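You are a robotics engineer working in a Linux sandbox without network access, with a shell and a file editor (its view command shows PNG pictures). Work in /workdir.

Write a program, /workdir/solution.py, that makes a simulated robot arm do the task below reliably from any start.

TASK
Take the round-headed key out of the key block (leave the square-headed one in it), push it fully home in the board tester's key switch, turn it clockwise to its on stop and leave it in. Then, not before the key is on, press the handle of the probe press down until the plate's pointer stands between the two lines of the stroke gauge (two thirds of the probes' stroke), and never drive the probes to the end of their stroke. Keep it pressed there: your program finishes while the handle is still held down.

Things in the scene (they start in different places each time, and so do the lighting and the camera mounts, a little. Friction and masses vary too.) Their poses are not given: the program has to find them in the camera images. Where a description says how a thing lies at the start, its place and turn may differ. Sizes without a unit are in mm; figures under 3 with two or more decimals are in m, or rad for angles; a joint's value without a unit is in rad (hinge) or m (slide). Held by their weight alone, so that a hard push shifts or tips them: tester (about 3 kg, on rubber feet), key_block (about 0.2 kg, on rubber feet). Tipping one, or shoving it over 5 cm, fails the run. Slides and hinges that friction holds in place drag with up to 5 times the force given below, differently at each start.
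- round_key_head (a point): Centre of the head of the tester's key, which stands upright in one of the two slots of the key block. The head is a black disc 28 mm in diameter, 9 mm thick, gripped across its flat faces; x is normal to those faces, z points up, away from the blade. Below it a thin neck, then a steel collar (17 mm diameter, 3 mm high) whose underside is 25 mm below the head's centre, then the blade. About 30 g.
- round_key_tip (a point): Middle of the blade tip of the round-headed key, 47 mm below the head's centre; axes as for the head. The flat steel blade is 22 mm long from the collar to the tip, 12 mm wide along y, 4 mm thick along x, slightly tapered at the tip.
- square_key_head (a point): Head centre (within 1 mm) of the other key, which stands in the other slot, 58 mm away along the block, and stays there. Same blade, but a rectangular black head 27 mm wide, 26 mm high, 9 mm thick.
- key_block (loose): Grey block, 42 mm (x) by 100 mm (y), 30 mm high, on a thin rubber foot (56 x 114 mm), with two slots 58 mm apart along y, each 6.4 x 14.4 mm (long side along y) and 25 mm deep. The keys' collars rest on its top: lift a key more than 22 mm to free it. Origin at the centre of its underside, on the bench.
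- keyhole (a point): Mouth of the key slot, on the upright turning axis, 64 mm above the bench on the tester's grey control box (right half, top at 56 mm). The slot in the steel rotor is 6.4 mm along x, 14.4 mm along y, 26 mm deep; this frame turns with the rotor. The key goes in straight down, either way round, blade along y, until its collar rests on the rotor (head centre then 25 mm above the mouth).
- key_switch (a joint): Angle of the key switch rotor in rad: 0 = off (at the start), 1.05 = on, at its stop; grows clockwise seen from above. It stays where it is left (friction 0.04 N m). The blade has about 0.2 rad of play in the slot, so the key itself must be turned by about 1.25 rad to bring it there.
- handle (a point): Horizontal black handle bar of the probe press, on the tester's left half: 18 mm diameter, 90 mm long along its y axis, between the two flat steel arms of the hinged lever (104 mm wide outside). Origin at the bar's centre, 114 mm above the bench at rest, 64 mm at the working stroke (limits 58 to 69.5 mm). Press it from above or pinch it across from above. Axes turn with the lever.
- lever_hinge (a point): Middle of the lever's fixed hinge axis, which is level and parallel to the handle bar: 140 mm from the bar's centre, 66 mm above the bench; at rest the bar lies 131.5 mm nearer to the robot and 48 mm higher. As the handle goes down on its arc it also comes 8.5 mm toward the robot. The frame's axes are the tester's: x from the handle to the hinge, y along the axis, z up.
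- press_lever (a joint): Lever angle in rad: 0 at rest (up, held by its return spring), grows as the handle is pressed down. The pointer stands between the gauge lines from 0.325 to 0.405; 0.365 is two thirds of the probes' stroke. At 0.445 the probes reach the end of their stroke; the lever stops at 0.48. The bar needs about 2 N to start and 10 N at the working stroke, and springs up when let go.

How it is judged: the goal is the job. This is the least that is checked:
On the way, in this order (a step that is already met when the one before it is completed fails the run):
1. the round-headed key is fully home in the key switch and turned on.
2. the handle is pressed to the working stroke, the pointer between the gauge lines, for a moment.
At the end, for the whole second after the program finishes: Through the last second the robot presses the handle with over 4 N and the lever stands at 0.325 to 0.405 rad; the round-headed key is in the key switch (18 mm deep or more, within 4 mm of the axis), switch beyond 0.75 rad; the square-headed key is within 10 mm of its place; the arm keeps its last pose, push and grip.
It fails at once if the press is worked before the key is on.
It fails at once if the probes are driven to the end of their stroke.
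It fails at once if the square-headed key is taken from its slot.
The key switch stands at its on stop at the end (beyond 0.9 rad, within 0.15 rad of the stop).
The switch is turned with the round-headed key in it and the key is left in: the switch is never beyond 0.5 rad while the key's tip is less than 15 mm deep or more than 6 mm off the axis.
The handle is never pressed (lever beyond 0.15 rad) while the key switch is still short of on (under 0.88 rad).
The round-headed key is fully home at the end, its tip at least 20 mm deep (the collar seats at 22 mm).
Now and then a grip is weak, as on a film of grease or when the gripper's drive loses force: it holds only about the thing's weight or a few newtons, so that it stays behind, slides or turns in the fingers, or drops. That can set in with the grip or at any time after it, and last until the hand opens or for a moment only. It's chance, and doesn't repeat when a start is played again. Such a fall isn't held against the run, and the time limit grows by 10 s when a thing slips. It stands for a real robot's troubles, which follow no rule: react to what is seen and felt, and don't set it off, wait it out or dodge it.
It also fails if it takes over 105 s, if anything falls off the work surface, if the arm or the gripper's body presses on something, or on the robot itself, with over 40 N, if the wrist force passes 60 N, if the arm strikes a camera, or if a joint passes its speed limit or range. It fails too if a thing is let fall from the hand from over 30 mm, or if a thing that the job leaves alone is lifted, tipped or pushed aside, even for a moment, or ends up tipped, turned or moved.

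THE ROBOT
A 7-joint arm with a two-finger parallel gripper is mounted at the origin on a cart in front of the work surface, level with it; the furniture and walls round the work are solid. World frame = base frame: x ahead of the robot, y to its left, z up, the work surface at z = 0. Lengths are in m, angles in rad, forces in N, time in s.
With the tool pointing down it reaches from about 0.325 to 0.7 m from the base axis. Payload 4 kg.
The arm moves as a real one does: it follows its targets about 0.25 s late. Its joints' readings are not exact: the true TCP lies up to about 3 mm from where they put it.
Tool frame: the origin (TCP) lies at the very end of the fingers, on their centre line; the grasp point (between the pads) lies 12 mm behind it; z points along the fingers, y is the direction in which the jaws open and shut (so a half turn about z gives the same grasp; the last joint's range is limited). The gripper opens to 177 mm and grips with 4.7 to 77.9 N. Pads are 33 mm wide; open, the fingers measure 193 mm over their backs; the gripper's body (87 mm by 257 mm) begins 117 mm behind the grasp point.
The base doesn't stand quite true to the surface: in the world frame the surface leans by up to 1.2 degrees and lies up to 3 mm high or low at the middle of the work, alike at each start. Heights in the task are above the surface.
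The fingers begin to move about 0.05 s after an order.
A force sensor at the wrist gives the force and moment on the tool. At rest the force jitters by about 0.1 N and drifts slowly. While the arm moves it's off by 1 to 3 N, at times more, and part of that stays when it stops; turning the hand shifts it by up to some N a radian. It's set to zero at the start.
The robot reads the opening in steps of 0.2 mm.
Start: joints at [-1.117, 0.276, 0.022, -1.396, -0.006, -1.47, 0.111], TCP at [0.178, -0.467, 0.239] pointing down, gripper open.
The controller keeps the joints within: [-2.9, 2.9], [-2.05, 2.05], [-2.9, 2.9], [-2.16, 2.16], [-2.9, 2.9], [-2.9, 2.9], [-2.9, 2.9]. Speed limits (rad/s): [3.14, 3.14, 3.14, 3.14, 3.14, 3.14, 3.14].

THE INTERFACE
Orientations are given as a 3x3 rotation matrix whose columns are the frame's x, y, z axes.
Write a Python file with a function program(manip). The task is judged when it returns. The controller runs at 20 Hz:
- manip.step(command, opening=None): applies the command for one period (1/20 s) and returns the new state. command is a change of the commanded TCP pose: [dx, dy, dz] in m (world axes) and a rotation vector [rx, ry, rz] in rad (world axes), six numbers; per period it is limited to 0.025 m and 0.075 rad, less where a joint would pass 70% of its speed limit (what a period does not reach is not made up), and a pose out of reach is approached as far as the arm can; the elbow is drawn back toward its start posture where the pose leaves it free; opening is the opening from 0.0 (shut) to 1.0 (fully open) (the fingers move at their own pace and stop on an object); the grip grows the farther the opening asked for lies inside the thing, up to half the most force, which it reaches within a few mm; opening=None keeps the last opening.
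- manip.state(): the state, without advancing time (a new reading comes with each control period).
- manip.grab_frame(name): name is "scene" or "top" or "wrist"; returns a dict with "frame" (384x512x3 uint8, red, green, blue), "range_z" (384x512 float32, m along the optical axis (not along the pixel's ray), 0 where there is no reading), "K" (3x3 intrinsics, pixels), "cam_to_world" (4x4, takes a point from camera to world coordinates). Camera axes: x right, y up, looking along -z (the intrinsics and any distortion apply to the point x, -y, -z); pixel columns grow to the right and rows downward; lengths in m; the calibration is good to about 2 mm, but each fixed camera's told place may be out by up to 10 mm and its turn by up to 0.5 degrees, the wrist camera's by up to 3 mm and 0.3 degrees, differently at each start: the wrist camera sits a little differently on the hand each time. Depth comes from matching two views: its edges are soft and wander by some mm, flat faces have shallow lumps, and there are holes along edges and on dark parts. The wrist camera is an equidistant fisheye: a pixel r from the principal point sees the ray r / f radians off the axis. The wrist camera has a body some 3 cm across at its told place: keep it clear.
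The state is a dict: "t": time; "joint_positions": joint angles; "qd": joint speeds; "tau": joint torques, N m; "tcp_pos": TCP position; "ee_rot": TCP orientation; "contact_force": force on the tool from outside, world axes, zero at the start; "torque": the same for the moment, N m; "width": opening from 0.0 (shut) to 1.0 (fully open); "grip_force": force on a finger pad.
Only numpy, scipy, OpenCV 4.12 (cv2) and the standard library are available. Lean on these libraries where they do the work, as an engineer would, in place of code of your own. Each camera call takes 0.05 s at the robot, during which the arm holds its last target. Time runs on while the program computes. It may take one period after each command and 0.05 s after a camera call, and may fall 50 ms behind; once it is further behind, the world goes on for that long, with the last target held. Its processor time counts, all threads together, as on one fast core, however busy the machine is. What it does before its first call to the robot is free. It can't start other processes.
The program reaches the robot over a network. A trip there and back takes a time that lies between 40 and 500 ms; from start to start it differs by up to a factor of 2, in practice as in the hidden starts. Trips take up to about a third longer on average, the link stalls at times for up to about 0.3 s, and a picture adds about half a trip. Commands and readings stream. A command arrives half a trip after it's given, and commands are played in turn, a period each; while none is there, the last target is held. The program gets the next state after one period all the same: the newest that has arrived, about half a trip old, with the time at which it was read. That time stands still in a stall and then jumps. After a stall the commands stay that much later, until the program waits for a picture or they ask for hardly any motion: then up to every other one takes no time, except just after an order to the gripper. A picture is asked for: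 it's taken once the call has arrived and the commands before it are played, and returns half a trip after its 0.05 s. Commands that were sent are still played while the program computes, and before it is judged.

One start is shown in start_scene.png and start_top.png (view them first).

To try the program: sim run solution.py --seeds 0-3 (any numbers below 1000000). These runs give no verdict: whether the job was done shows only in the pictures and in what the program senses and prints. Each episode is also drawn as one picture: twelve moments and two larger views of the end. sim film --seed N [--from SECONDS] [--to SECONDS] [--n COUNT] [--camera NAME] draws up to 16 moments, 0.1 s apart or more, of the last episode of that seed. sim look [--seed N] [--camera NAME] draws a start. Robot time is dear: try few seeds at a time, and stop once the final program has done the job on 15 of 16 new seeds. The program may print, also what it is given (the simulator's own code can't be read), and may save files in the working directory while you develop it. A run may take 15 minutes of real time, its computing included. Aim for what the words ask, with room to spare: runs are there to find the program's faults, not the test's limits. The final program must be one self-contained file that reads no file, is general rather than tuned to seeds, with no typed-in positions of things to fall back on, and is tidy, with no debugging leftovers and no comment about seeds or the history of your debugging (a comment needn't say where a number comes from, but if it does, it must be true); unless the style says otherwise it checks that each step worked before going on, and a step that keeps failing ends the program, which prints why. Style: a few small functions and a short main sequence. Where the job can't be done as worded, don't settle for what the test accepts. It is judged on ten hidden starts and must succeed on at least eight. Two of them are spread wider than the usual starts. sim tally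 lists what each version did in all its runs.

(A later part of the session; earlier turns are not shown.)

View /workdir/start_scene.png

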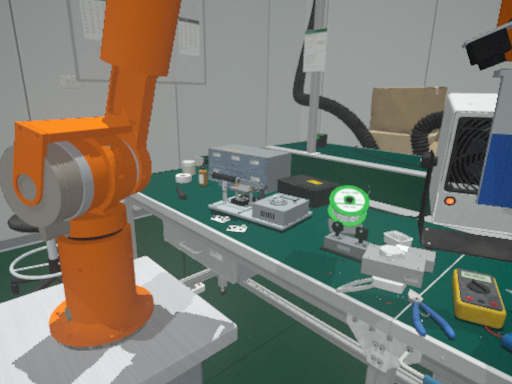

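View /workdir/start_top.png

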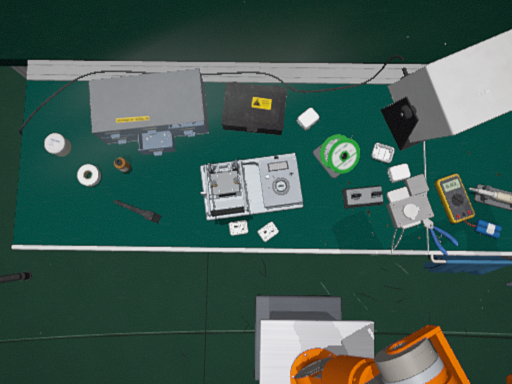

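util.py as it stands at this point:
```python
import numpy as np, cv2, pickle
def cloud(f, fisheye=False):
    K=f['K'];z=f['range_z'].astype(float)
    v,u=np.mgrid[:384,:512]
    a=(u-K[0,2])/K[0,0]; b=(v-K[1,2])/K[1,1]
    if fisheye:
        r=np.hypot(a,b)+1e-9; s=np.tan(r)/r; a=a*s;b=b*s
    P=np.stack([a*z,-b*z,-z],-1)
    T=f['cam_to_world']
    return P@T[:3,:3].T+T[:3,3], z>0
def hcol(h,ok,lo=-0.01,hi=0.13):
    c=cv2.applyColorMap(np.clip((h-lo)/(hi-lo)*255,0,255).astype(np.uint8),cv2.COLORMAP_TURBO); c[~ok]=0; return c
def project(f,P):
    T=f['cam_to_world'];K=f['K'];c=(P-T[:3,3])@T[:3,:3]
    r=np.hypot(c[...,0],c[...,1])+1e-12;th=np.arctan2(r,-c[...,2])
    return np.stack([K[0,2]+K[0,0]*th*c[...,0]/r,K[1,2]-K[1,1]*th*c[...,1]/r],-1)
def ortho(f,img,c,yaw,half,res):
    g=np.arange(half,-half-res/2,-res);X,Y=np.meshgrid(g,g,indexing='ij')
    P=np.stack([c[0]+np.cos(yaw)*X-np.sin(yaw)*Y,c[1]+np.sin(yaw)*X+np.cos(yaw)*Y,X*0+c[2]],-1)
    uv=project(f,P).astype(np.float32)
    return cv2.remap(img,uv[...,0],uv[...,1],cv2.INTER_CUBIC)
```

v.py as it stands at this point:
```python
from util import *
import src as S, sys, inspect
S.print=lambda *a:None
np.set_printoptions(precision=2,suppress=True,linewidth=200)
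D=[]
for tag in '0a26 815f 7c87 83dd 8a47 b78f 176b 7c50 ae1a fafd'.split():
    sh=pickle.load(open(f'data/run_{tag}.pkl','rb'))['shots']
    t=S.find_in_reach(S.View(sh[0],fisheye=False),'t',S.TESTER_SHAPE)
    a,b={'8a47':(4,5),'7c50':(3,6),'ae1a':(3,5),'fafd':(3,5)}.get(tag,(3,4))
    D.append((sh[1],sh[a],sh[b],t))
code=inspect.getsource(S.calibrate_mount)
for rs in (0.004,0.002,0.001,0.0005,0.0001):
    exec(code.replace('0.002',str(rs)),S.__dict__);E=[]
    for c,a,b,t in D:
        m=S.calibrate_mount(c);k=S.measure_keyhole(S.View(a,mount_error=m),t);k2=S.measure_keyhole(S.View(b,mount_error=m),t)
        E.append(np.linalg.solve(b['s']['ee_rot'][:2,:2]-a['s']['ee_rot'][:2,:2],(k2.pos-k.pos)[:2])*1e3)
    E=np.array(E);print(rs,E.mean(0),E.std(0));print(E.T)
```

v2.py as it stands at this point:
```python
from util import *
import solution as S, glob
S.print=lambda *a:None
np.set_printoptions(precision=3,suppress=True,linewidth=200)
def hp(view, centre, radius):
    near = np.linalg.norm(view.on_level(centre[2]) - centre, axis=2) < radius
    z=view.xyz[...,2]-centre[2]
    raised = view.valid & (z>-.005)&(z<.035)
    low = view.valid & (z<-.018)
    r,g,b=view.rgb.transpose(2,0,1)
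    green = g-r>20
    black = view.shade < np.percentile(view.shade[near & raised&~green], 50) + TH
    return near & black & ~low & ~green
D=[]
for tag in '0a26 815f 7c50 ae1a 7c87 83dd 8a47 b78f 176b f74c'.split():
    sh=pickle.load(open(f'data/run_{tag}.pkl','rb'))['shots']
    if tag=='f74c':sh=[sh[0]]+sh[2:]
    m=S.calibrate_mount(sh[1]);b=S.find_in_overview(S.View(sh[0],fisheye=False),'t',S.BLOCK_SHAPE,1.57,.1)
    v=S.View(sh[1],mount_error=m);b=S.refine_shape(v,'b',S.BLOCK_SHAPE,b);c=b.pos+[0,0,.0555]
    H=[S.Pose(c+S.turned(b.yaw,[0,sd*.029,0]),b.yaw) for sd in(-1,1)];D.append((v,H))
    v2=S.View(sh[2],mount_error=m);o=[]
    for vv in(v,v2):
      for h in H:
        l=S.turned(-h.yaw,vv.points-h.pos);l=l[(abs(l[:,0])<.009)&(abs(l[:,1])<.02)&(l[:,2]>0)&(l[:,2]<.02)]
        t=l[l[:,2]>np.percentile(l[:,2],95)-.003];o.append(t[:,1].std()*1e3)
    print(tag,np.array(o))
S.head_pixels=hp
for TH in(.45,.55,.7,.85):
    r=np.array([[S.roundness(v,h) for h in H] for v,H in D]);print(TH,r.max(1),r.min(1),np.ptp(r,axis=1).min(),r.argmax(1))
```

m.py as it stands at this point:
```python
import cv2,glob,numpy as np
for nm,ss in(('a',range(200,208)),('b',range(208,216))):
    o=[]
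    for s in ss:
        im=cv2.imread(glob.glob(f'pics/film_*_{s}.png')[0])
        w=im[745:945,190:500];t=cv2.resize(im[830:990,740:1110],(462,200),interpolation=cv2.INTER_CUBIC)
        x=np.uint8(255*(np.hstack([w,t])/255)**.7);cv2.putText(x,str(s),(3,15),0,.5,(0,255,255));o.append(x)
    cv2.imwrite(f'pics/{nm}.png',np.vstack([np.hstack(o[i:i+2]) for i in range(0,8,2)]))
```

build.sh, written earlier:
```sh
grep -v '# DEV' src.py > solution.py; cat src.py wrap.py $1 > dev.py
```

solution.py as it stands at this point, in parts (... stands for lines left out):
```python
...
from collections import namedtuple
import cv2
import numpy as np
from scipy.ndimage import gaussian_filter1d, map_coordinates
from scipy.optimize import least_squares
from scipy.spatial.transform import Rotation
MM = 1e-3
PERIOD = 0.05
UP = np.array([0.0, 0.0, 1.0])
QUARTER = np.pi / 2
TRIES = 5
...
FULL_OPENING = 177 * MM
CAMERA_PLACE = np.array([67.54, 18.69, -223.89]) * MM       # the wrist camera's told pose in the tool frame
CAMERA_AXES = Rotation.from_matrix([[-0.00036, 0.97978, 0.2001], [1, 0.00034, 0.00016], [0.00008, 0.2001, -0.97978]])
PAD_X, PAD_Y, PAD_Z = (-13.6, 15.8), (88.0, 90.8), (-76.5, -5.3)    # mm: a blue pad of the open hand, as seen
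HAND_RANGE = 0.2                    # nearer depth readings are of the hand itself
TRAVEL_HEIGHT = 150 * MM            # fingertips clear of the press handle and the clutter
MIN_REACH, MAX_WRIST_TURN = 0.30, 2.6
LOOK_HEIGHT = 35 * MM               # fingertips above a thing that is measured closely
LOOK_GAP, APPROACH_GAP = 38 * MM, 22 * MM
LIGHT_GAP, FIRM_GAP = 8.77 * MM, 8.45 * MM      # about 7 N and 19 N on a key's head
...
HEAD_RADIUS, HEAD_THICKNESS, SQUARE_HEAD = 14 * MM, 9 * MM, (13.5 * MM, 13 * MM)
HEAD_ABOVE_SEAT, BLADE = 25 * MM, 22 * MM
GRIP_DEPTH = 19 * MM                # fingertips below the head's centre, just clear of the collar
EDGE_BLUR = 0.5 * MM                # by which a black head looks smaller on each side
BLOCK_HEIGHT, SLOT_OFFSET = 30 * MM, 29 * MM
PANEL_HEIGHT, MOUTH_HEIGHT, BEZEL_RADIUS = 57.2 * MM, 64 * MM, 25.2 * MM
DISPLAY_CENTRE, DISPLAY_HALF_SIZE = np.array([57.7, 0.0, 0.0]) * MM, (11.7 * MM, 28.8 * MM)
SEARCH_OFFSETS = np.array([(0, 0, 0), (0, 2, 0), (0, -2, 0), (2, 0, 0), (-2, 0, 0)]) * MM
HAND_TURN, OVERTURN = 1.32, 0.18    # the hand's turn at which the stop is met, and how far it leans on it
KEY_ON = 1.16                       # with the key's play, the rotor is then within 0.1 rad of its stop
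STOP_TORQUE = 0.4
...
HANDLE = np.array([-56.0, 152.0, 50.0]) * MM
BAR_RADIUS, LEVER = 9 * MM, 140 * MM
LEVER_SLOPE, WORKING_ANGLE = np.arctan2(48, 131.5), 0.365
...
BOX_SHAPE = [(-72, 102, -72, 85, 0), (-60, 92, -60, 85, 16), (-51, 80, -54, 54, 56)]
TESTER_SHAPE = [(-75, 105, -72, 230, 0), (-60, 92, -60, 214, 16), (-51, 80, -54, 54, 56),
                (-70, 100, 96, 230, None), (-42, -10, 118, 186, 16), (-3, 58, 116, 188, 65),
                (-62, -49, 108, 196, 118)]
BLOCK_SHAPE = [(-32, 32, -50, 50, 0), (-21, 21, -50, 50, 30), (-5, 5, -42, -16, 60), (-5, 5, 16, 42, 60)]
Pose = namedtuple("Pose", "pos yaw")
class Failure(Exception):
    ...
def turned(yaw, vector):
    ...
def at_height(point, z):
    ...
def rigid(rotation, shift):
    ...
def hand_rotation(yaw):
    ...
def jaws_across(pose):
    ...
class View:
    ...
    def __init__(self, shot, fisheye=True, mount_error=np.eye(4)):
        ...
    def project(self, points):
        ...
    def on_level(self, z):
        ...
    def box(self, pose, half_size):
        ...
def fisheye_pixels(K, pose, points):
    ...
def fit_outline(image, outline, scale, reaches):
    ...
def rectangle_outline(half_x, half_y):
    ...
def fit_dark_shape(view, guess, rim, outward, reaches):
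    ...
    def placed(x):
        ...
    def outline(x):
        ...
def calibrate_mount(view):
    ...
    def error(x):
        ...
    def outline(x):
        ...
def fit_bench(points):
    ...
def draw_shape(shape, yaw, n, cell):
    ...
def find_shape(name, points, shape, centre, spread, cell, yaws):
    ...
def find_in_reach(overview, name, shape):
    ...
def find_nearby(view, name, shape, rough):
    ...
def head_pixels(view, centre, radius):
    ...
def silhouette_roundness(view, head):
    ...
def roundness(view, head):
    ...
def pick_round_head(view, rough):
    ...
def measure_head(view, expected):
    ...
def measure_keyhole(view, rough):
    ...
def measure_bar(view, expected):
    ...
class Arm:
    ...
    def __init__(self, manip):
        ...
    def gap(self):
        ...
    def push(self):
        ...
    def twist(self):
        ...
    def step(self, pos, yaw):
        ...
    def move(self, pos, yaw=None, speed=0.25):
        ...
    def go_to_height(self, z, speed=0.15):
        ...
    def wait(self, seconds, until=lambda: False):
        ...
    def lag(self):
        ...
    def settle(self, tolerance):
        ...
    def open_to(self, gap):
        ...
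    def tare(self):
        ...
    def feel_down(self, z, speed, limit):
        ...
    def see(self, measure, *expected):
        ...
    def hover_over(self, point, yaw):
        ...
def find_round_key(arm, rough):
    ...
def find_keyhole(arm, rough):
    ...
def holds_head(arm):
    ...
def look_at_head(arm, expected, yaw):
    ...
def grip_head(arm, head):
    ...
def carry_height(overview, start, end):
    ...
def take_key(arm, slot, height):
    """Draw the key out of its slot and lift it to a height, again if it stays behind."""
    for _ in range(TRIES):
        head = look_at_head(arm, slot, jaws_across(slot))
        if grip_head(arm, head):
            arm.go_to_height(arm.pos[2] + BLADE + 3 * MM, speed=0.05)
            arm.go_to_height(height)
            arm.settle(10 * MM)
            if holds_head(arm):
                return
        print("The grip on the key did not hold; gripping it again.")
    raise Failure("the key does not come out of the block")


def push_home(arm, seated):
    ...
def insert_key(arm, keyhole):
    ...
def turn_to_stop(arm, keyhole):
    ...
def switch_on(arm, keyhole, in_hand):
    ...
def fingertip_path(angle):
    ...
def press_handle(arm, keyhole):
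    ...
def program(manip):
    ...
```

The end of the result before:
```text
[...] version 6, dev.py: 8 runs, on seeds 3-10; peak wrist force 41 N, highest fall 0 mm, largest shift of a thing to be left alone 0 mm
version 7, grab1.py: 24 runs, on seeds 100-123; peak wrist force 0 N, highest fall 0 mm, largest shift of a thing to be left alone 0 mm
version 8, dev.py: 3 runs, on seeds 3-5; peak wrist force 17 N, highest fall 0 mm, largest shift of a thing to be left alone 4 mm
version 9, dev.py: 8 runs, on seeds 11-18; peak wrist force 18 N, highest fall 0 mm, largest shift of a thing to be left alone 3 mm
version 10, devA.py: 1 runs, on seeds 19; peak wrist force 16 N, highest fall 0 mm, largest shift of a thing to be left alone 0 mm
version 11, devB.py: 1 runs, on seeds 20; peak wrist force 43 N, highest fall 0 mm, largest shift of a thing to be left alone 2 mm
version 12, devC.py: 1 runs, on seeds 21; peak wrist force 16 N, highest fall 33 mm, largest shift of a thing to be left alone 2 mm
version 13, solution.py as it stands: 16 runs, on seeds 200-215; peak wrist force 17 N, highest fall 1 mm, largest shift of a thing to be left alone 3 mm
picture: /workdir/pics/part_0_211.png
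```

```bash
cd /workdir; sim tally | head -12; cat > v.py <<'E'
from util import *
np.set_printoptions(precision=1,suppress=True,linewidth=200)
for tag in 'd685 bf88 1df7 5a59 53b0 fafc aa5c 2733 7c50 ae1a fafd 8743 7abe 4d55 176b 83dd 7c87'.split():
    d=pickle.load(open(f'data/run_{tag}.pkl','rb'));L=d['log'];n=12 if tag in('176b','83dd','7c87') else 14
    P=np.array([l['tcp_pos'] for l in L]);C=P[n]+np.cumsum([l['cmd'][:3]*(i>n) for i,l in enumerate(L)],0);F=np.array([l['contact_force'] for l in L]);g=np.array([l['grip_force'] for l in L])
    i=np.argmax(g>3);R=L[i]['ee_rot'];j=i+np.argmax(P[i:,2]>P[i,2]+.024)
    e=((P-C)*1e3*[1,1,0])@R;f=(F-F[i-8:i-3].mean(0))@R
    print(tag,'err before',e[i-4,:2],'at grip',e[i+2,:2],'lift min/max',e[i:j,:2].min(0),e[i:j,:2].max(0),'F',f[i-3:j].min(0),f[i-3:j].max(0))
    if tag in('bf88',):
        for k in range(i-30,j+12,2):print('   ',round(L[k]['t'],2),round(P[k,2]*1e3,1),e[k,:2],f[k],round(L[k]['width']*177,1),round(g[k],1))
E
python3 v.py
```

View /workdir/pics/part_0_211.png

```text
versions 1-1: 8 runs
version 2, survey.py: 1 runs, on seeds 0; peak wrist force 26 N, highest fall 0 mm, largest shift of a thing to be left alone 0 mm
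version 3, dev.py: 1 runs, on seeds 1; peak wrist force 2 N, highest fall 0 mm, largest shift of a thing to be left alone 1 mm
version 4, dev.py: 1 runs, on seeds 1; peak wrist force 20 N, highest fall 0 mm, largest shift of a thing to be left alone 0 mm
version 5, dev.py: 2 runs, on seeds 1-2; peak wrist force 15 N, highest fall 0 mm, largest shift of a thing to be left alone 0 mm
version 6, dev.py: 8 runs, on seeds 3-10; peak wrist force 41 N, highest fall 0 mm, largest shift of a thing to be left alone 0 mm
version 7, grab1.py: 24 runs, on seeds 100-123; peak wrist force 0 N, highest fall 0 mm, largest shift of a thing to be left alone 0 mm
version 8, dev.py: 3 runs, on seeds 3-5; peak wrist force 17 N, highest fall 0 mm, largest shift of a thing to be left alone 4 mm
version 9, dev.py: 8 runs, on seeds 11-18; peak wrist force 18 N, highest fall 0 mm, largest shift of a thing to be left alone 3 mm
version 10, devA.py: 1 runs, on seeds 19; peak wrist force 16 N, highest fall 0 mm, largest shift of a thing to be left alone 0 mm
version 11, devB.py: 1 runs, on seeds 20; peak wrist force 43 N, highest fall 0 mm, largest shift of a thing to be left alone 2 mm
version 12, devC.py: 1 runs, on seeds 21; peak wrist force 16 N, highest fall 33 mm, largest shift of a thing to be left alone 2 mm
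d685 err before [ 0. -0.] at grip [0.2 0.3] lift min/max [-0.6 -2.7] [0.2 0.3] F [-1.3 -0.3 -1.9] [0.2 1.1 1.1]
bf88 err before [ 0.  -0.1] at grip [0.  0.2] lift min/max [-0.8 -1.9] [0.  0.2] F [-0.1 -0.5 -5.9] [1.1 0.5 1.4]
    16.51 80.4 [0.1 0.2] [0.5 0.  0.1] 22.0 0.0
    16.61 74.5 [0.  0.1] [ 0.9 -0.4 -0.3] 22.0 0.0
    16.71 68.7 [-0.1  0.1] [-0.4  0.6 -0.2] 22.0 0.0
    16.81 62.9 [-0.1  0.1] [-0.2 -0.3  0.1] 22.0 0.0
    16.91 57.2 [-0.2  0.1] [ 0.3  0.  -0.2] 22.0 0.0
    17.01 51.7 [-0.2  0. ] [-0.1  0.   0.4] 22.0 0.0
    17.11 47.3 [-0.2  0. ] [ 0.2 -0.1  0.4] 22.0 0.0
    17.21 44.2 [-0.2 -0. ] [ 0.4 -0.1  0.2] 22.0 0.0
    17.29 42.9 [-0.1 -0. ] [ 0.1 -0.   0.6] 22.0 0.0
    17.4 42.0 [-0. -0.] [ 0.2 -0.4  0.1] 22.0 0.0
    17.5 41.6 [ 0.1 -0.1] [ 0.  -0.2  0.1] 22.0 0.0
    17.6 41.5 [ 0.3 -0.1] [0.1 0.1 0. ] 22.0 0.0
    17.71 41.4 [ 0.1 -0.1] [-0.   0.2 -0.1] 22.0 0.0
    17.81 41.3 [ 0.  -0.1] [-0.  -0.1  0. ] 19.8 0.0
    17.89 41.2 [-0.  -0.1] [-0.1 -0.  -0.1] 10.8 0.0
    17.98 41.2 [0.  0.2] [ 0.1  0.5 -0.5] 8.8 11.1
    18.09 41.2 [0.  0.2] [ 0.1 -0.1 -1. ] 8.8 19.0
    18.21 41.1 [0.  0.2] [ 0.2 -0.1 -2.1] 8.8 19.0
    18.31 41.1 [0.  0.2] [ 0.4 -0.3 -3.3] 8.8 19.0
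    18.41 41.1 [0.  0.2] [ 0.5 -0.  -4.5] 8.8 19.0
    18.51 41.1 [0.  0.2] [ 0.5 -0.3 -5.3] 8.8 19.0
    18.6 41.1 [0.  0.2] [ 0.4 -0.3 -5.9] 8.8 19.0
    18.71 41.2 [0.  0.2] [ 0.3  0.3 -1. ] 8.8 19.0
    18.79 42.0 [-0.2 -1. ] [ 0.5 -0.   1.4] 8.8 19.0
    18.89 45.4 [-0.8 -1.9] [0.  0.2 0.9] 8.8 19.0
    18.99 50.6 [-0.6 -1.5] [0.5 0.1 0.9] 8.8 19.0
    19.11 56.6 [-0.3 -0.7] [ 0.2 -0.2 -0.3] 8.8 19.0
    19.21 60.8 [-0.1 -0.3] [ 1.1 -0.5  0.2] 8.8 19.0
    19.31 63.8 [-0.1 -0.2] [0.5 0.1 0.5] 8.8 19.0
    19.41 66.8 [-0.1 -0.4] [0.6 0.5 0.5] 8.8 19.0
    19.51 72.4 [-0.1 -0.4] [ 0.3 -0.2  0.9] 8.8 19.0
    19.57 78.1 [-0.1 -0.3] [-0.5  0.2  1. ] 8.8 19.0
    19.71 93.6 [0.1 0.2] [-0.5  0.   0.5] 8.8 19.0
    19.8 104.5 [0.1 0.4] [-0.7  0.5  0.8] 8.8 19.0
    19.91 114.7 [0.1 0.4] [0.2 0.5 0.3] 8.8 19.0
1df7 err before [-0.  -0.1] at grip [-0.   0.2] lift min/max [-0.1 -1.6] [0.2 0.2] F [-0.8 -0.7 -1.9] [0.7 1.5 0.9]
5a59 err before [-0. -0.] at grip [-0.1  0.4] lift min/max [-0.1 -2.9] [1.1 0.4] F [-0.9 -0.8 -0.8] [0.4 1.7 1.6]
53b0 err before [ 0. -0.] at grip [-0.   0.2] lift min/max [-0.  -1.5] [0.6 0.2] F [-0.2 -0.3 -1.7] [0.6 1.2 1.8]
fafc err before [ 0.  -0.1] at grip [0. 0.] lift min/max [ 0. -1.] [0.5 0.1] F [-0.7 -0.7 -3.1] [0.6 1.3 1.5]
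aa5c err before [-0.1 -0.1] at grip [0. 0.] lift min/max [ 0.  -1.7] [0.9 0.1] F [-0.6 -0.7 -1.1] [0.4 0.6 1.3]
2733 err before [ 0. -0.] at grip [-0.   0.2] lift min/max [-0.1 -1.6] [0.5 0.2] F [-0.6 -0.5 -1.2] [0.8 0.6 1.4]
7c50 err before [-0.2 -0. ] at grip [-0.  0.] lift min/max [-0.  -1.6] [0.6 0.1] F [-0.3 -0.5 -0.9] [0.5 1.2 1.4]
ae1a err before [-0. -0.] at grip [ 0.  -0.1] lift min/max [-0.3 -1.7] [ 0.4 -0.1] F [-0.6 -0.5 -1.6] [0.4 0.4 1.1]
fafd err before [-0. -0.] at grip [-0.1  0.5] lift min/max [-0.1 -2.5] [0.3 0.5] F [-0.5 -0.4 -5.2] [0.3 2.4 1.2]
8743 err before [ 0.2 -0. ] at grip [0.3 0.1] lift min/max [-0.  -2.2] [0.5 0.1] F [-0.7 -0.2 -1.4] [0.8 1.8 1.1]
7abe err before [ 0.3 -0.3] at grip [ 0.3 -0.1] lift min/max [-1.7 -1.9] [ 0.3 -0.1] F [-0.6 -0.3 -5.3] [1.  1.7 1.4]
4d55 err before [-0.   0.4] at grip [-0.1  0.6] lift min/max [-0.3 -0.7] [0.2 2.4] F [-0.6 -0.9 -0.7] [0.6 0.6 0.8]
176b err before [-0.  -1.6] at grip [-0.  -0.3] lift min/max [-0.  -0.8] [0.  0.4] F [-0.4 -0.6 -0.1] [0.4 0.8 1. ]
83dd err before [-0.2 -0.9] at grip [-0.3 -0.8] lift min/max [-0.3 -0.9] [0.1 0.2] F [-0.6 -0.4 -1.4] [0.4 1.2 1.2]
7c87 err before [ 0.4 -1.1] at grip [ 0.1 -0.3] lift min/max [-0.1 -0.9] [0.3 0.3] F [-0.4 -0.3 -0.5] [0.3 0.5 0.6]
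```

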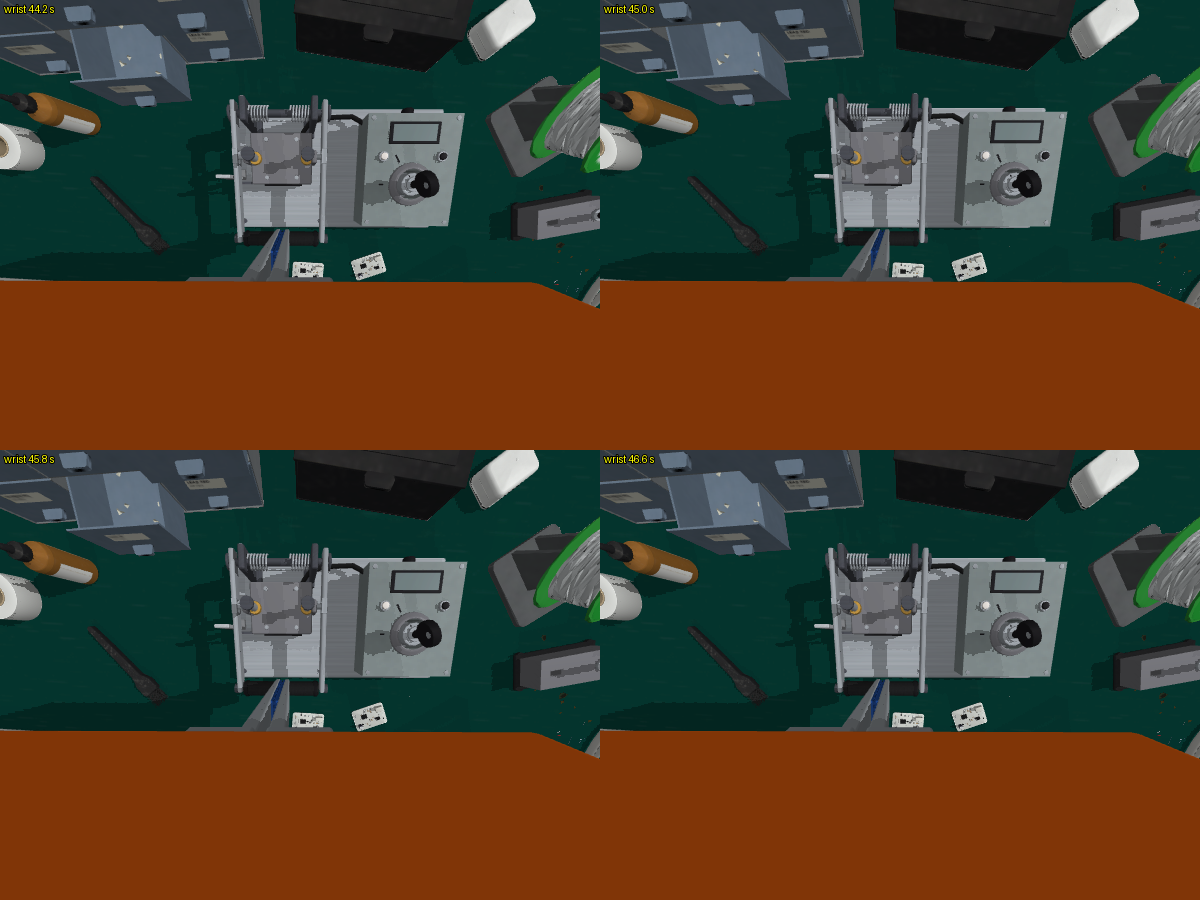

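```bash
cd /workdir; python3 - <<'E'
s=open('src.py').read()
a='''            arm.go_to_height(arm.pos[2] + BLADE + 3 * MM, speed=0.05)
'''
assert a in s
s=s.replace(a,'''            arm.go_to_height(arm.pos[2] + 4 * MM, speed=0.004)      # reversed briskly, the arm swings sideways
            arm.go_to_height(arm.pos[2] + BLADE, speed=0.025)
''')
open('src.py','w').write(s)
E
sh build.sh; sim run dev.py --seeds 11-14 | grep -E "ran|stop|Stop|tag|The " ; sim tally | tail -1; sed -i "s/^for tag in .*/for tag in 'd685 bf88 1df7 5a59'.split():/; s/if tag in('bf88',)/if 0/" v.py; python3 v.py
```

```text
seed 11: ran (58.87 s, 0.57 s of it while the program computed)
    38.7 The key is not yet home and on; gripping it again.
    56.8 The key is on and the handle is held at 0.368 rad with 10.1 N.
    tag d685
seed 12: ran (50.33 s, 0.52 s of it while the program computed)
    48.2 The key is on and the handle is held at 0.364 rad with 9.6 N.
    tag bf88
seed 13: ran (48.02 s, 0.47 s of it while the program computed)
    46.0 The key is on and the handle is held at 0.362 rad with 9.6 N.
    tag 1df7
seed 14: ran (57.78 s, 0.53 s of it while the program computed)
    36.1 The key is not yet home and on; gripping it again.
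    55.7 The key is on and the handle is held at 0.363 rad with 9.9 N.
    tag 5a59
The program as it stands hasn't run.
d685 err before [ 0.  -0.1] at grip [0.2 0.4] lift min/max [-0.6 -1.8] [0.2 0.4] F [-0.6 -0.3 -1.9] [0.8 1.9 0.9]
bf88 err before [ 0.  -0.1] at grip [-0.   0.2] lift min/max [-0.4 -0.8] [0.  0.2] F [-0.4 -0.3 -6.5] [0.8 0.7 1. ]
1df7 err before [ 0.  -0.1] at grip [-0.   0.3] lift min/max [-0.  -1.1] [0.2 0.3] F [-0.7 -0.4 -2.1] [0.4 1.4 1. ]
5a59 err before [-0. -0.] at grip [-0.2  0.5] lift min/max [-0.2 -1.9] [0.6 0.5] F [-0.8 -0.3 -0.2] [0.5 1.2 1.6]
```

```bash
cd /workdir; sim tally | tail -3; cat > v2.py <<'E'
from util import *
import src as S
S.print=lambda *a:None
np.set_printoptions(precision=1,suppress=True,linewidth=200)
for tag in ('d685','5a59'):
    d=pickle.load(open(f'data/run_{tag}.pkl','rb'));L=d['log'];n=14
    P=np.array([l['tcp_pos'] for l in L]);C=P[n]+np.cumsum([l['cmd'][:3]*(i>n) for i,l in enumerate(L)],0);F=np.array([l['contact_force'] for l in L]);g=np.array([l['grip_force'] for l in L])
    i=np.argmax(g>3);R=L[i]['ee_rot'];e=((P-C)*1e3*[1,1,0])@R
    for k in range(i-4,i+56,3):print('   ',round(L[k]['t'],2),round(C[k,2]*1e3,1),round(P[k,2]*1e3,1),e[k,:2],(F[k]-F[i-4])@R,L[k]['qd']*1e3)
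    i=np.argmax(g>30)
    for k in range(i,i+110,7):print(round(L[k]['t'],2),round(np.arctan2(L[k]['ee_rot'][1,0],L[k]['ee_rot'][0,0]),2),round(L[k]['width']*177,1),round(g[k],1),round(L[k]['torque'][2],2),end=' | ')
    print()
    sh=d['shots'];m=S.calibrate_mount(S.View(sh[1]));k=S.measure_keyhole(S.View(sh[3],mount_error=m),S.find_in_reach(S.View(sh[0],fisheye=False),'t',S.TESTER_SHAPE))
    for f in sh[5:7]:print('key',k.yaw-S.measure_head(S.View(f,mount_error=m),S.Pose(k.pos+[0,0,.025],k.yaw-1.2)).yaw)
E
python3 v2.py
```

```text
version 13, solution.py: 16 runs, on seeds 200-215; peak wrist force 17 N, highest fall 1 mm, largest shift of a thing to be left alone 3 mm
version 14, dev.py: 4 runs, on seeds 11-14; peak wrist force 18 N, highest fall 0 mm, largest shift of a thing to be left alone 2 mm
The program as it stands hasn't run.
    17.41 39.5 39.5 [ 0.  -0.1] [0. 0. 0.] [-0.7 -0.5  2.3 -1.3 -0.4  1.6  0.9]
    17.55 39.5 39.5 [0.2 0.3] [ 0.1  0.8 -0.1] [-2.4  3.   4.6 -0.3 -2.  17.7 -0.3]
    17.71 39.6 39.5 [0.2 0.4] [-0.1  0.3 -0.3] [-0.7  0.1  3.1 -1.3  0.6 -1.   1.2]
    17.86 40.0 39.5 [0.2 0.4] [-0.3  0.5 -0.5] [-4.2  0.8  2.8 -0.6  0.2  2.4 -0.6]
    18.01 40.5 39.5 [0.2 0.3] [-0.6  0.5 -0.7] [-1.2  0.2  0.6 -1.9 -0.9  0.5  2.9]
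    18.17 41.1 39.5 [0.2 0.3] [-0.7  0.7 -1.7] [-2.8  1.3  1.5  0.7 -0.6 -1.8 -0.2]
    18.32 41.7 39.5 [0.2 0.3] [-0.6  0.6 -1.6] [-2.4 -0.3  4.1 -0.5 -1.9 -3.   1.6]
    18.45 42.2 39.5 [0.2 0.3] [-0.5  1.1 -0.9] [-1.8 -0.4  4.6 -0.8 -3.2 -2.7  1.7]
    18.61 42.8 39.5 [ 0.2 -0.5] [ 0.3  1.1 -1.4] [ -1.9  -0.4   1.4   0.6  -0.4 -14.1   2.3]
    18.75 43.3 39.5 [-0.  -1.4] [0.5 0.6 0.6] [ -1.5  -4.9   0.6   3.3   0.8 -31.1  -0.3]
    18.92 43.5 40.4 [-0.4 -1.7] [0.5 0.9 0.6] [ -0.8 -13.2  -0.6  -0.2  -3.8 -11.7   2.4]
    19.07 44.7 41.5 [-0.6 -1.7] [ 0.1 -0.1  0.4] [  0.8  -9.5   1.7   9.   -1.3 -13.4   3.2]
    19.22 47.8 42.5 [-0.2 -0.9] [0.4 0.3 0.5] [-1.2 -7.   3.1 11.1 -3.9 -4.5  0.7]
    19.36 51.4 43.1 [-0.1 -0.5] [0.3 0.1 0.4] [-3.1 -5.2  0.2  5.4 -0.  -6.3  2.3]
    19.51 55.1 43.7 [-0.1 -0.3] [ 0.2 -0.2  0.6] [  0.4 -10.6   2.4  10.   -2.6 -19.3   1.9]
    19.66 58.8 45.5 [-0.1 -0.2] [0.1 0.2 0.5] [  3.  -24.    2.1  21.4  -2.8 -43.7   3.3]
    19.78 62.4 47.9 [-0.  -0.1] [-0.1  0.3  0.5] [  0.6 -29.    2.6  28.   -5.8 -56.1   3.9]
    19.97 64.9 52.1 [-0.  -0.1] [-0.1 -0.2  0.8] [ -0.5 -33.3   1.2  30.3  -6.3 -64.9   3.1]
    20.09 66.7 55.1 [-0.  -0.1] [-0.4 -0.1  0.7] [  0.2 -32.3  -0.8  32.7  -3.4 -63.9   6.2]
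    20.26 77.9 59.1 [-0.  -0.1] [ 0.5 -0.  -0.2] [  1.7 -35.    0.9  33.2  -6.9 -62.9   7.4]
32.57 1.38 8.8 38.8 -0.01 | 32.92 1.38 8.8 38.9 -0.01 | 33.26 1.31 8.8 38.9 -0.0 | 33.62 1.11 8.8 38.9 0.06 | 33.96 0.91 8.8 38.9 0.16 | 34.3 0.7 8.8 38.9 0.15 | 34.66 0.49 8.8 38.9 0.15 | 35.02 0.27 8.8 38.9 0.16 | 35.36 0.11 8.8 39.0 0.14 | 35.72 0.03 8.8 38.9 0.14 | 36.03 -0.02 8.8 39.0 0.23 | 36.4 -0.07 8.8 39.0 0.33 | 36.76 -0.11 8.8 39.0 0.37 | 37.1 -0.08 8.8 39.0 0.26 | 37.47 0.04 8.8 39.0 0.06 | 37.81 0.06 37.1 0.0 -0.0 | 
key 1.1154934732442772
key 1.2232648585884613
    17.63 40.6 40.7 [-0. -0.] [0. 0. 0.] [ 1.   2.5 -0.1  0.   2.1 -0.1 -1.1]
    17.78 40.6 40.7 [-0.1  0.1] [ 0.5  0.1 -0.1] [ 0.2 -1.5  1.5  1.5 -3.4 33.9  1.8]
    17.93 40.7 40.7 [-0.2  0.5] [ 0.2 -0.2 -0.1] [ 0.2  2.8 -0.8  2.3  2.  -2.2 -0.1]
    18.09 41.1 40.7 [-0.2  0.5] [ 0.1 -0.1 -0.2] [-2.  -0.6  0.3  0.2 -1.5  0.2 -0.6]
    18.24 41.7 40.7 [-0.2  0.5] [-0.  -0.1 -0.1] [ 4.  -0.9  0.5 -1.9  0.3 -1.7  0.3]
    18.38 42.2 40.7 [-0.2  0.5] [ 0.  -0.1  0.1] [ 1.9 -0.5  0.5  0.6 -0.8 -1.3  1.1]
    18.53 42.8 40.7 [-0.2  0.5] [ 0.1  0.  -0.1] [ 0.3 -1.3  0.8 -1.2 -2.4  0.8 -0.2]
    18.69 43.4 40.7 [-0. -0.] [-0.3  0.1 -0.1] [ -1.4  -1.   -1.4   2.8  -0.7 -17.3   2. ]
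    18.83 44.0 40.7 [ 0.2 -0.7] [-0.3  0.3  0.4] [ 2.3  2.7 -1.   1.5  0.2 -4.5 -2.1]
    18.98 44.4 40.7 [ 0.3 -1.2] [-0.6  0.8  0.7] [  0.8  -2.8  -1.9   0.1   0.1 -14.2  -0.2]
    19.14 44.6 41.1 [ 0.6 -1.9] [-0.1  0.3  0.8] [ -0.3 -14.8  -1.1  10.9  -1.1 -20.9   1.7]
    19.29 45.8 42.5 [ 0.4 -1.2] [-0.2  0.2  0.4] [  2.1 -10.5   3.   11.3   1.3  -5.3   0.8]
    19.43 48.9 43.5 [ 0.3 -0.6] [-0.2 -0.   0.3] [-0.7 -8.4  0.9  8.5  1.2 -7.4 -0.7]
    19.57 52.6 44.2 [ 0.2 -0.3] [-0.1 -0.   0.7] [ 1.1 -6.9  1.   1.6  0.1 -5.3 -0.7]
    19.73 56.2 44.9 [ 0.2 -0.2] [-0.2  0.1  1. ] [ -1.3  -8.8   1.3   9.6  -2.  -15.6  11.7]
    19.88 59.9 46.7 [ 0.2 -0.1] [0.  0.4 0.6] [ -0.1 -23.4  -2.4  19.7   0.3 -41.9   4.3]
    20.04 63.6 49.9 [ 0.3 -0. ] [0.1 0.3 0.7] [ -3.4 -30.4  -0.5  28.6   0.7 -57.1   3.9]
    20.18 66.0 53.2 [ 0.1 -0. ] [0.1 0.1 0.6] [  0.7 -34.   -0.5  29.   -8.  -61.7   0.6]
    20.33 67.9 56.8 [-0.  -0.1] [-0.6  0.2  0.6] [ -1.3 -30.3   0.1  33.9  -5.1 -61.2   3.1]
    20.48 78.9 60.3 [-0.1 -0.1] [ 0.1 -0.3  1.2] [  1.6 -31.2  -1.7  29.   -3.9 -65.2   2. ]
32.79 1.72 8.8 38.9 -0.0 | 33.14 1.72 9.1 2.0 -0.02 | 33.48 1.64 9.1 2.0 -0.01 | 33.84 1.44 9.3 2.0 0.04 | 34.17 1.24 14.0 2.0 0.04 | 34.53 1.06 18.1 2.0 0.04 | 34.88 1.03 18.7 2.0 0.03 | 35.24 1.03 37.9 0.0 -0.0 | 35.59 1.03 37.9 0.0 -0.01 | 35.93 1.03 37.9 0.0 -0.01 | 36.83 1.03 37.9 0.0 0.0 | 37.18 1.04 22.6 0.0 -0.01 | 37.53 1.2 22.0 0.0 -0.01 | 37.88 1.45 22.0 0.0 -0.0 | 38.23 1.49 22.0 0.0 -0.0 | 38.58 1.49 22.0 0.0 -0.01 | 
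key 0.22828449451124427
key 1.264027429457898
```

```bash
cd /workdir; sim run solution.py --seeds 300-307 | grep -vE "drawn|printed"
```

```text
seed 300: ran (49.38 s, 0.23 s of it while the program computed)
  peaks (forces smoothed over 0.04 s; joint_speed as a share of its limit): {'wrist_N': 13.69, 'joint_speed': 0.26}
    The key is on and the handle is held at 0.365 rad with 10.0 N.
seed 301: ran (57.88 s, 0.17 s of it while the program computed)
  peaks (forces smoothed over 0.04 s; joint_speed as a share of its limit): {'wrist_N': 14.64, 'joint_speed': 0.29}
    The key is not yet home and on; gripping it again.
    The key is on and the handle is held at 0.375 rad with 10.1 N.
seed 302: ran (48.65 s, 0.23 s of it while the program computed)
  peaks (forces smoothed over 0.04 s; joint_speed as a share of its limit): {'wrist_N': 17.37, 'joint_speed': 0.28}
    The key is on and the handle is held at 0.367 rad with 10.2 N.
seed 303: ran (58.89 s, 0.19 s of it while the program computed)
  peaks (forces smoothed over 0.04 s; joint_speed as a share of its limit): {'wrist_N': 17.31, 'joint_speed': 0.31}
    The key is not yet home and on; gripping it again.
    The key is on and the handle is held at 0.367 rad with 9.8 N.
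seed 304: ran (46.48 s, 0.16 s of it while the program computed)
  peaks (forces smoothed over 0.04 s; joint_speed as a share of its limit): {'wrist_N': 13.84, 'joint_speed': 0.27}
    The key is on and the handle is held at 0.370 rad with 9.9 N.
seed 305: ran (50.37 s, 0.22 s of it while the program computed)
  peaks (forces smoothed over 0.04 s; joint_speed as a share of its limit): {'wrist_N': 14.76, 'joint_speed': 0.27}
    The key is on and the handle is held at 0.370 rad with 9.7 N.
seed 306: ran (47.07 s, 0.17 s of it while the program computed)
  peaks (forces smoothed over 0.04 s; joint_speed as a share of its limit): {'wrist_N': 14.53, 'joint_speed': 0.29}
    The key is on and the handle is held at 0.365 rad with 9.7 N.
seed 307: ran (46.41 s, 0.17 s of it while the program computed)
  peaks (forces smoothed over 0.04 s; joint_speed as a share of its limit): {'wrist_N': 16.82, 'joint_speed': 0.29}
    The key is on and the handle is held at 0.366 rad with 9.9 N.
8 run
```

```bash
cd /workdir; sim run solution.py --seeds 308-315 | grep -vE "drawn|printed"; sed -i 's/200,208/300,308/; s/208,216/308,316/' m.py; python3 m.py; sim tally | tail -1
```

View /workdir/pics/a.png

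View /workdir/pics/b.png

```text
seed 308: ran (47.07 s, 0.16 s of it while the program computed)
  peaks (forces smoothed over 0.04 s; joint_speed as a share of its limit): {'wrist_N': 14.75, 'joint_speed': 0.32}
    The key is on and the handle is held at 0.364 rad with 9.7 N.
seed 309: ran (45.23 s, 0.23 s of it while the program computed)
  peaks (forces smoothed over 0.04 s; joint_speed as a share of its limit): {'wrist_N': 13.92, 'joint_speed': 0.26}
    The key is on and the handle is held at 0.368 rad with 9.7 N.
seed 310: ran (47.31 s, 0.17 s of it while the program computed)
  peaks (forces smoothed over 0.04 s; joint_speed as a share of its limit): {'wrist_N': 12.47, 'joint_speed': 0.27}
    The key is on and the handle is held at 0.357 rad with 9.7 N.
seed 311: ran (46.27 s, 0.22 s of it while the program computed)
  peaks (forces smoothed over 0.04 s; joint_speed as a share of its limit): {'wrist_N': 16.51, 'joint_speed': 0.28}
    The key is on and the handle is held at 0.366 rad with 9.5 N.
seed 312: ran (45.95 s, 0.16 s of it while the program computed)
  peaks (forces smoothed over 0.04 s; joint_speed as a share of its limit): {'wrist_N': 15.71, 'joint_speed': 0.31}
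    The key is on and the handle is held at 0.368 rad with 9.8 N.
seed 313: ran (48.55 s, 0.15 s of it while the program computed)
  peaks (forces smoothed over 0.04 s; joint_speed as a share of its limit): {'wrist_N': 15.45, 'joint_speed': 0.29}
    The key is on and the handle is held at 0.361 rad with 9.8 N.
seed 314: ran (47.96 s, 0.17 s of it while the program computed)
  peaks (forces smoothed over 0.04 s; joint_speed as a share of its limit): {'wrist_N': 15.79, 'joint_speed': 0.26}
    The key is on and the handle is held at 0.361 rad with 9.7 N.
seed 315: ran (48.69 s, 0.18 s of it while the program computed)
  peaks (forces smoothed over 0.04 s; joint_speed as a share of its limit): {'wrist_N': 15.02, 'joint_speed': 0.3}
    The key is on and the handle is held at 0.366 rad with 9.9 N.
8 run
version 15, solution.py as it stands: 16 runs, on seeds 300-315; peak wrist force 17 N, highest fall 1 mm, largest shift of a thing to be left alone 2 mm
```

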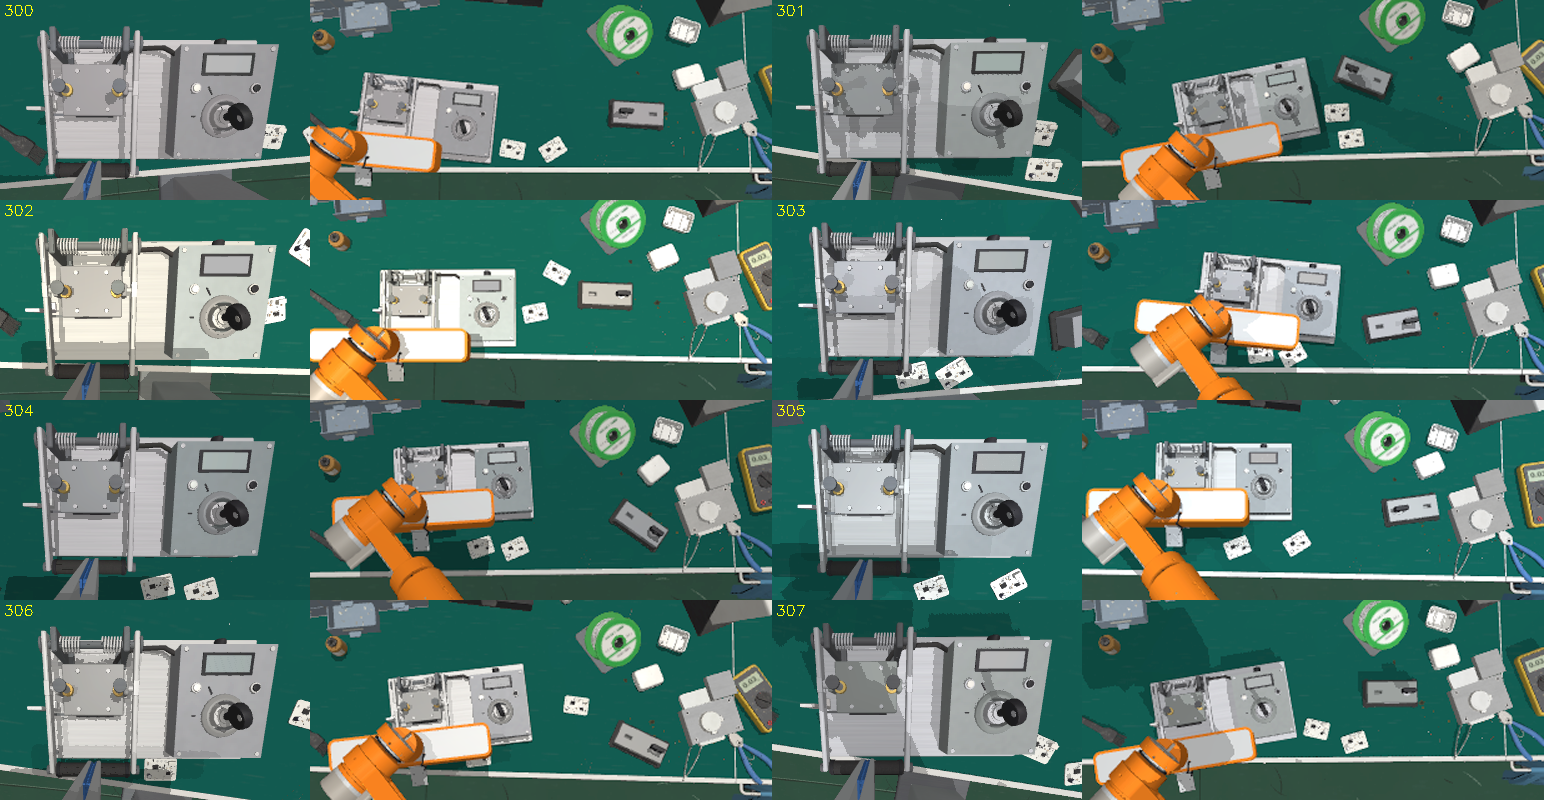

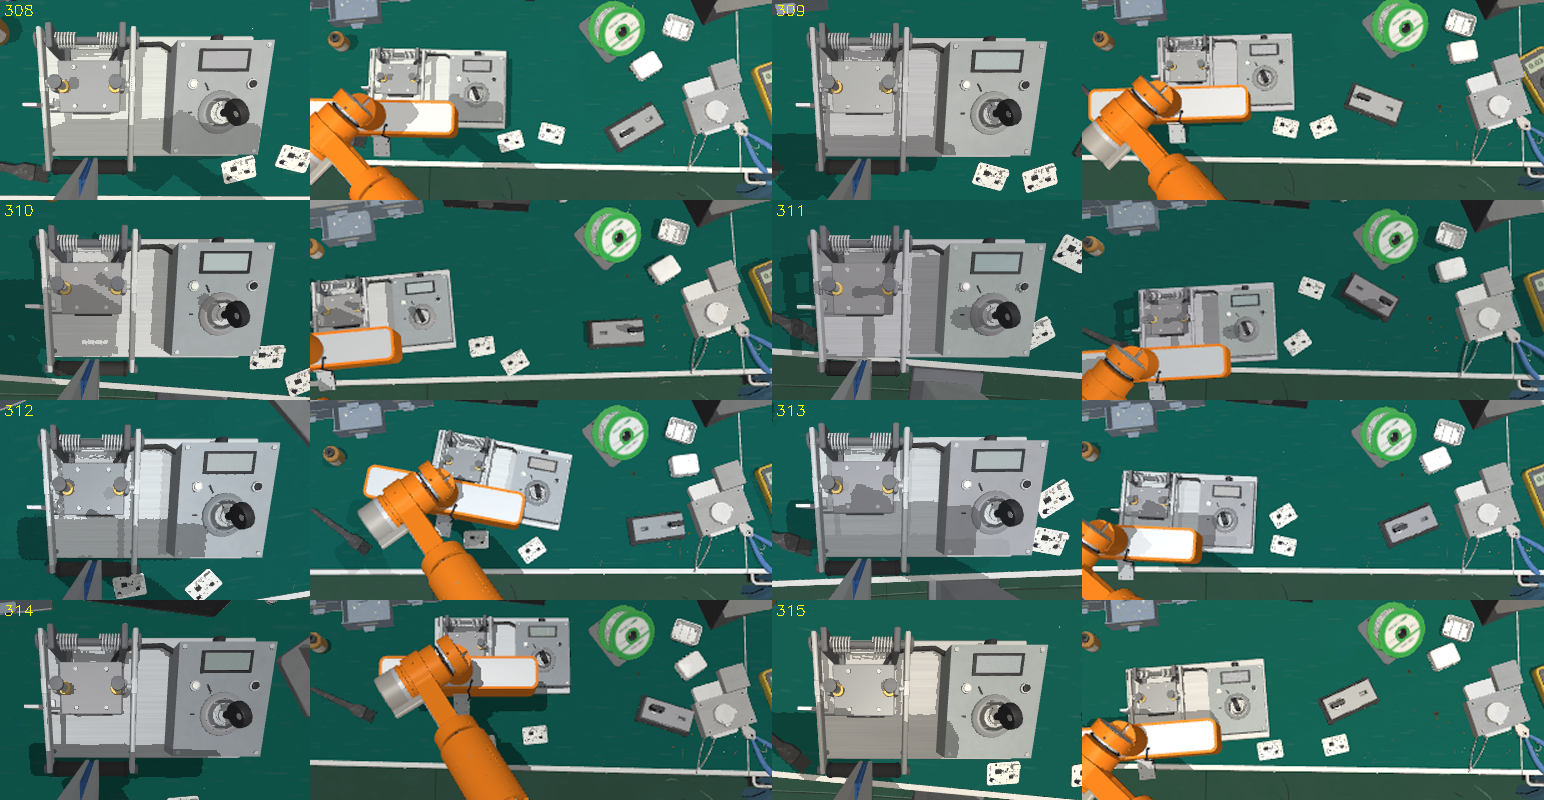

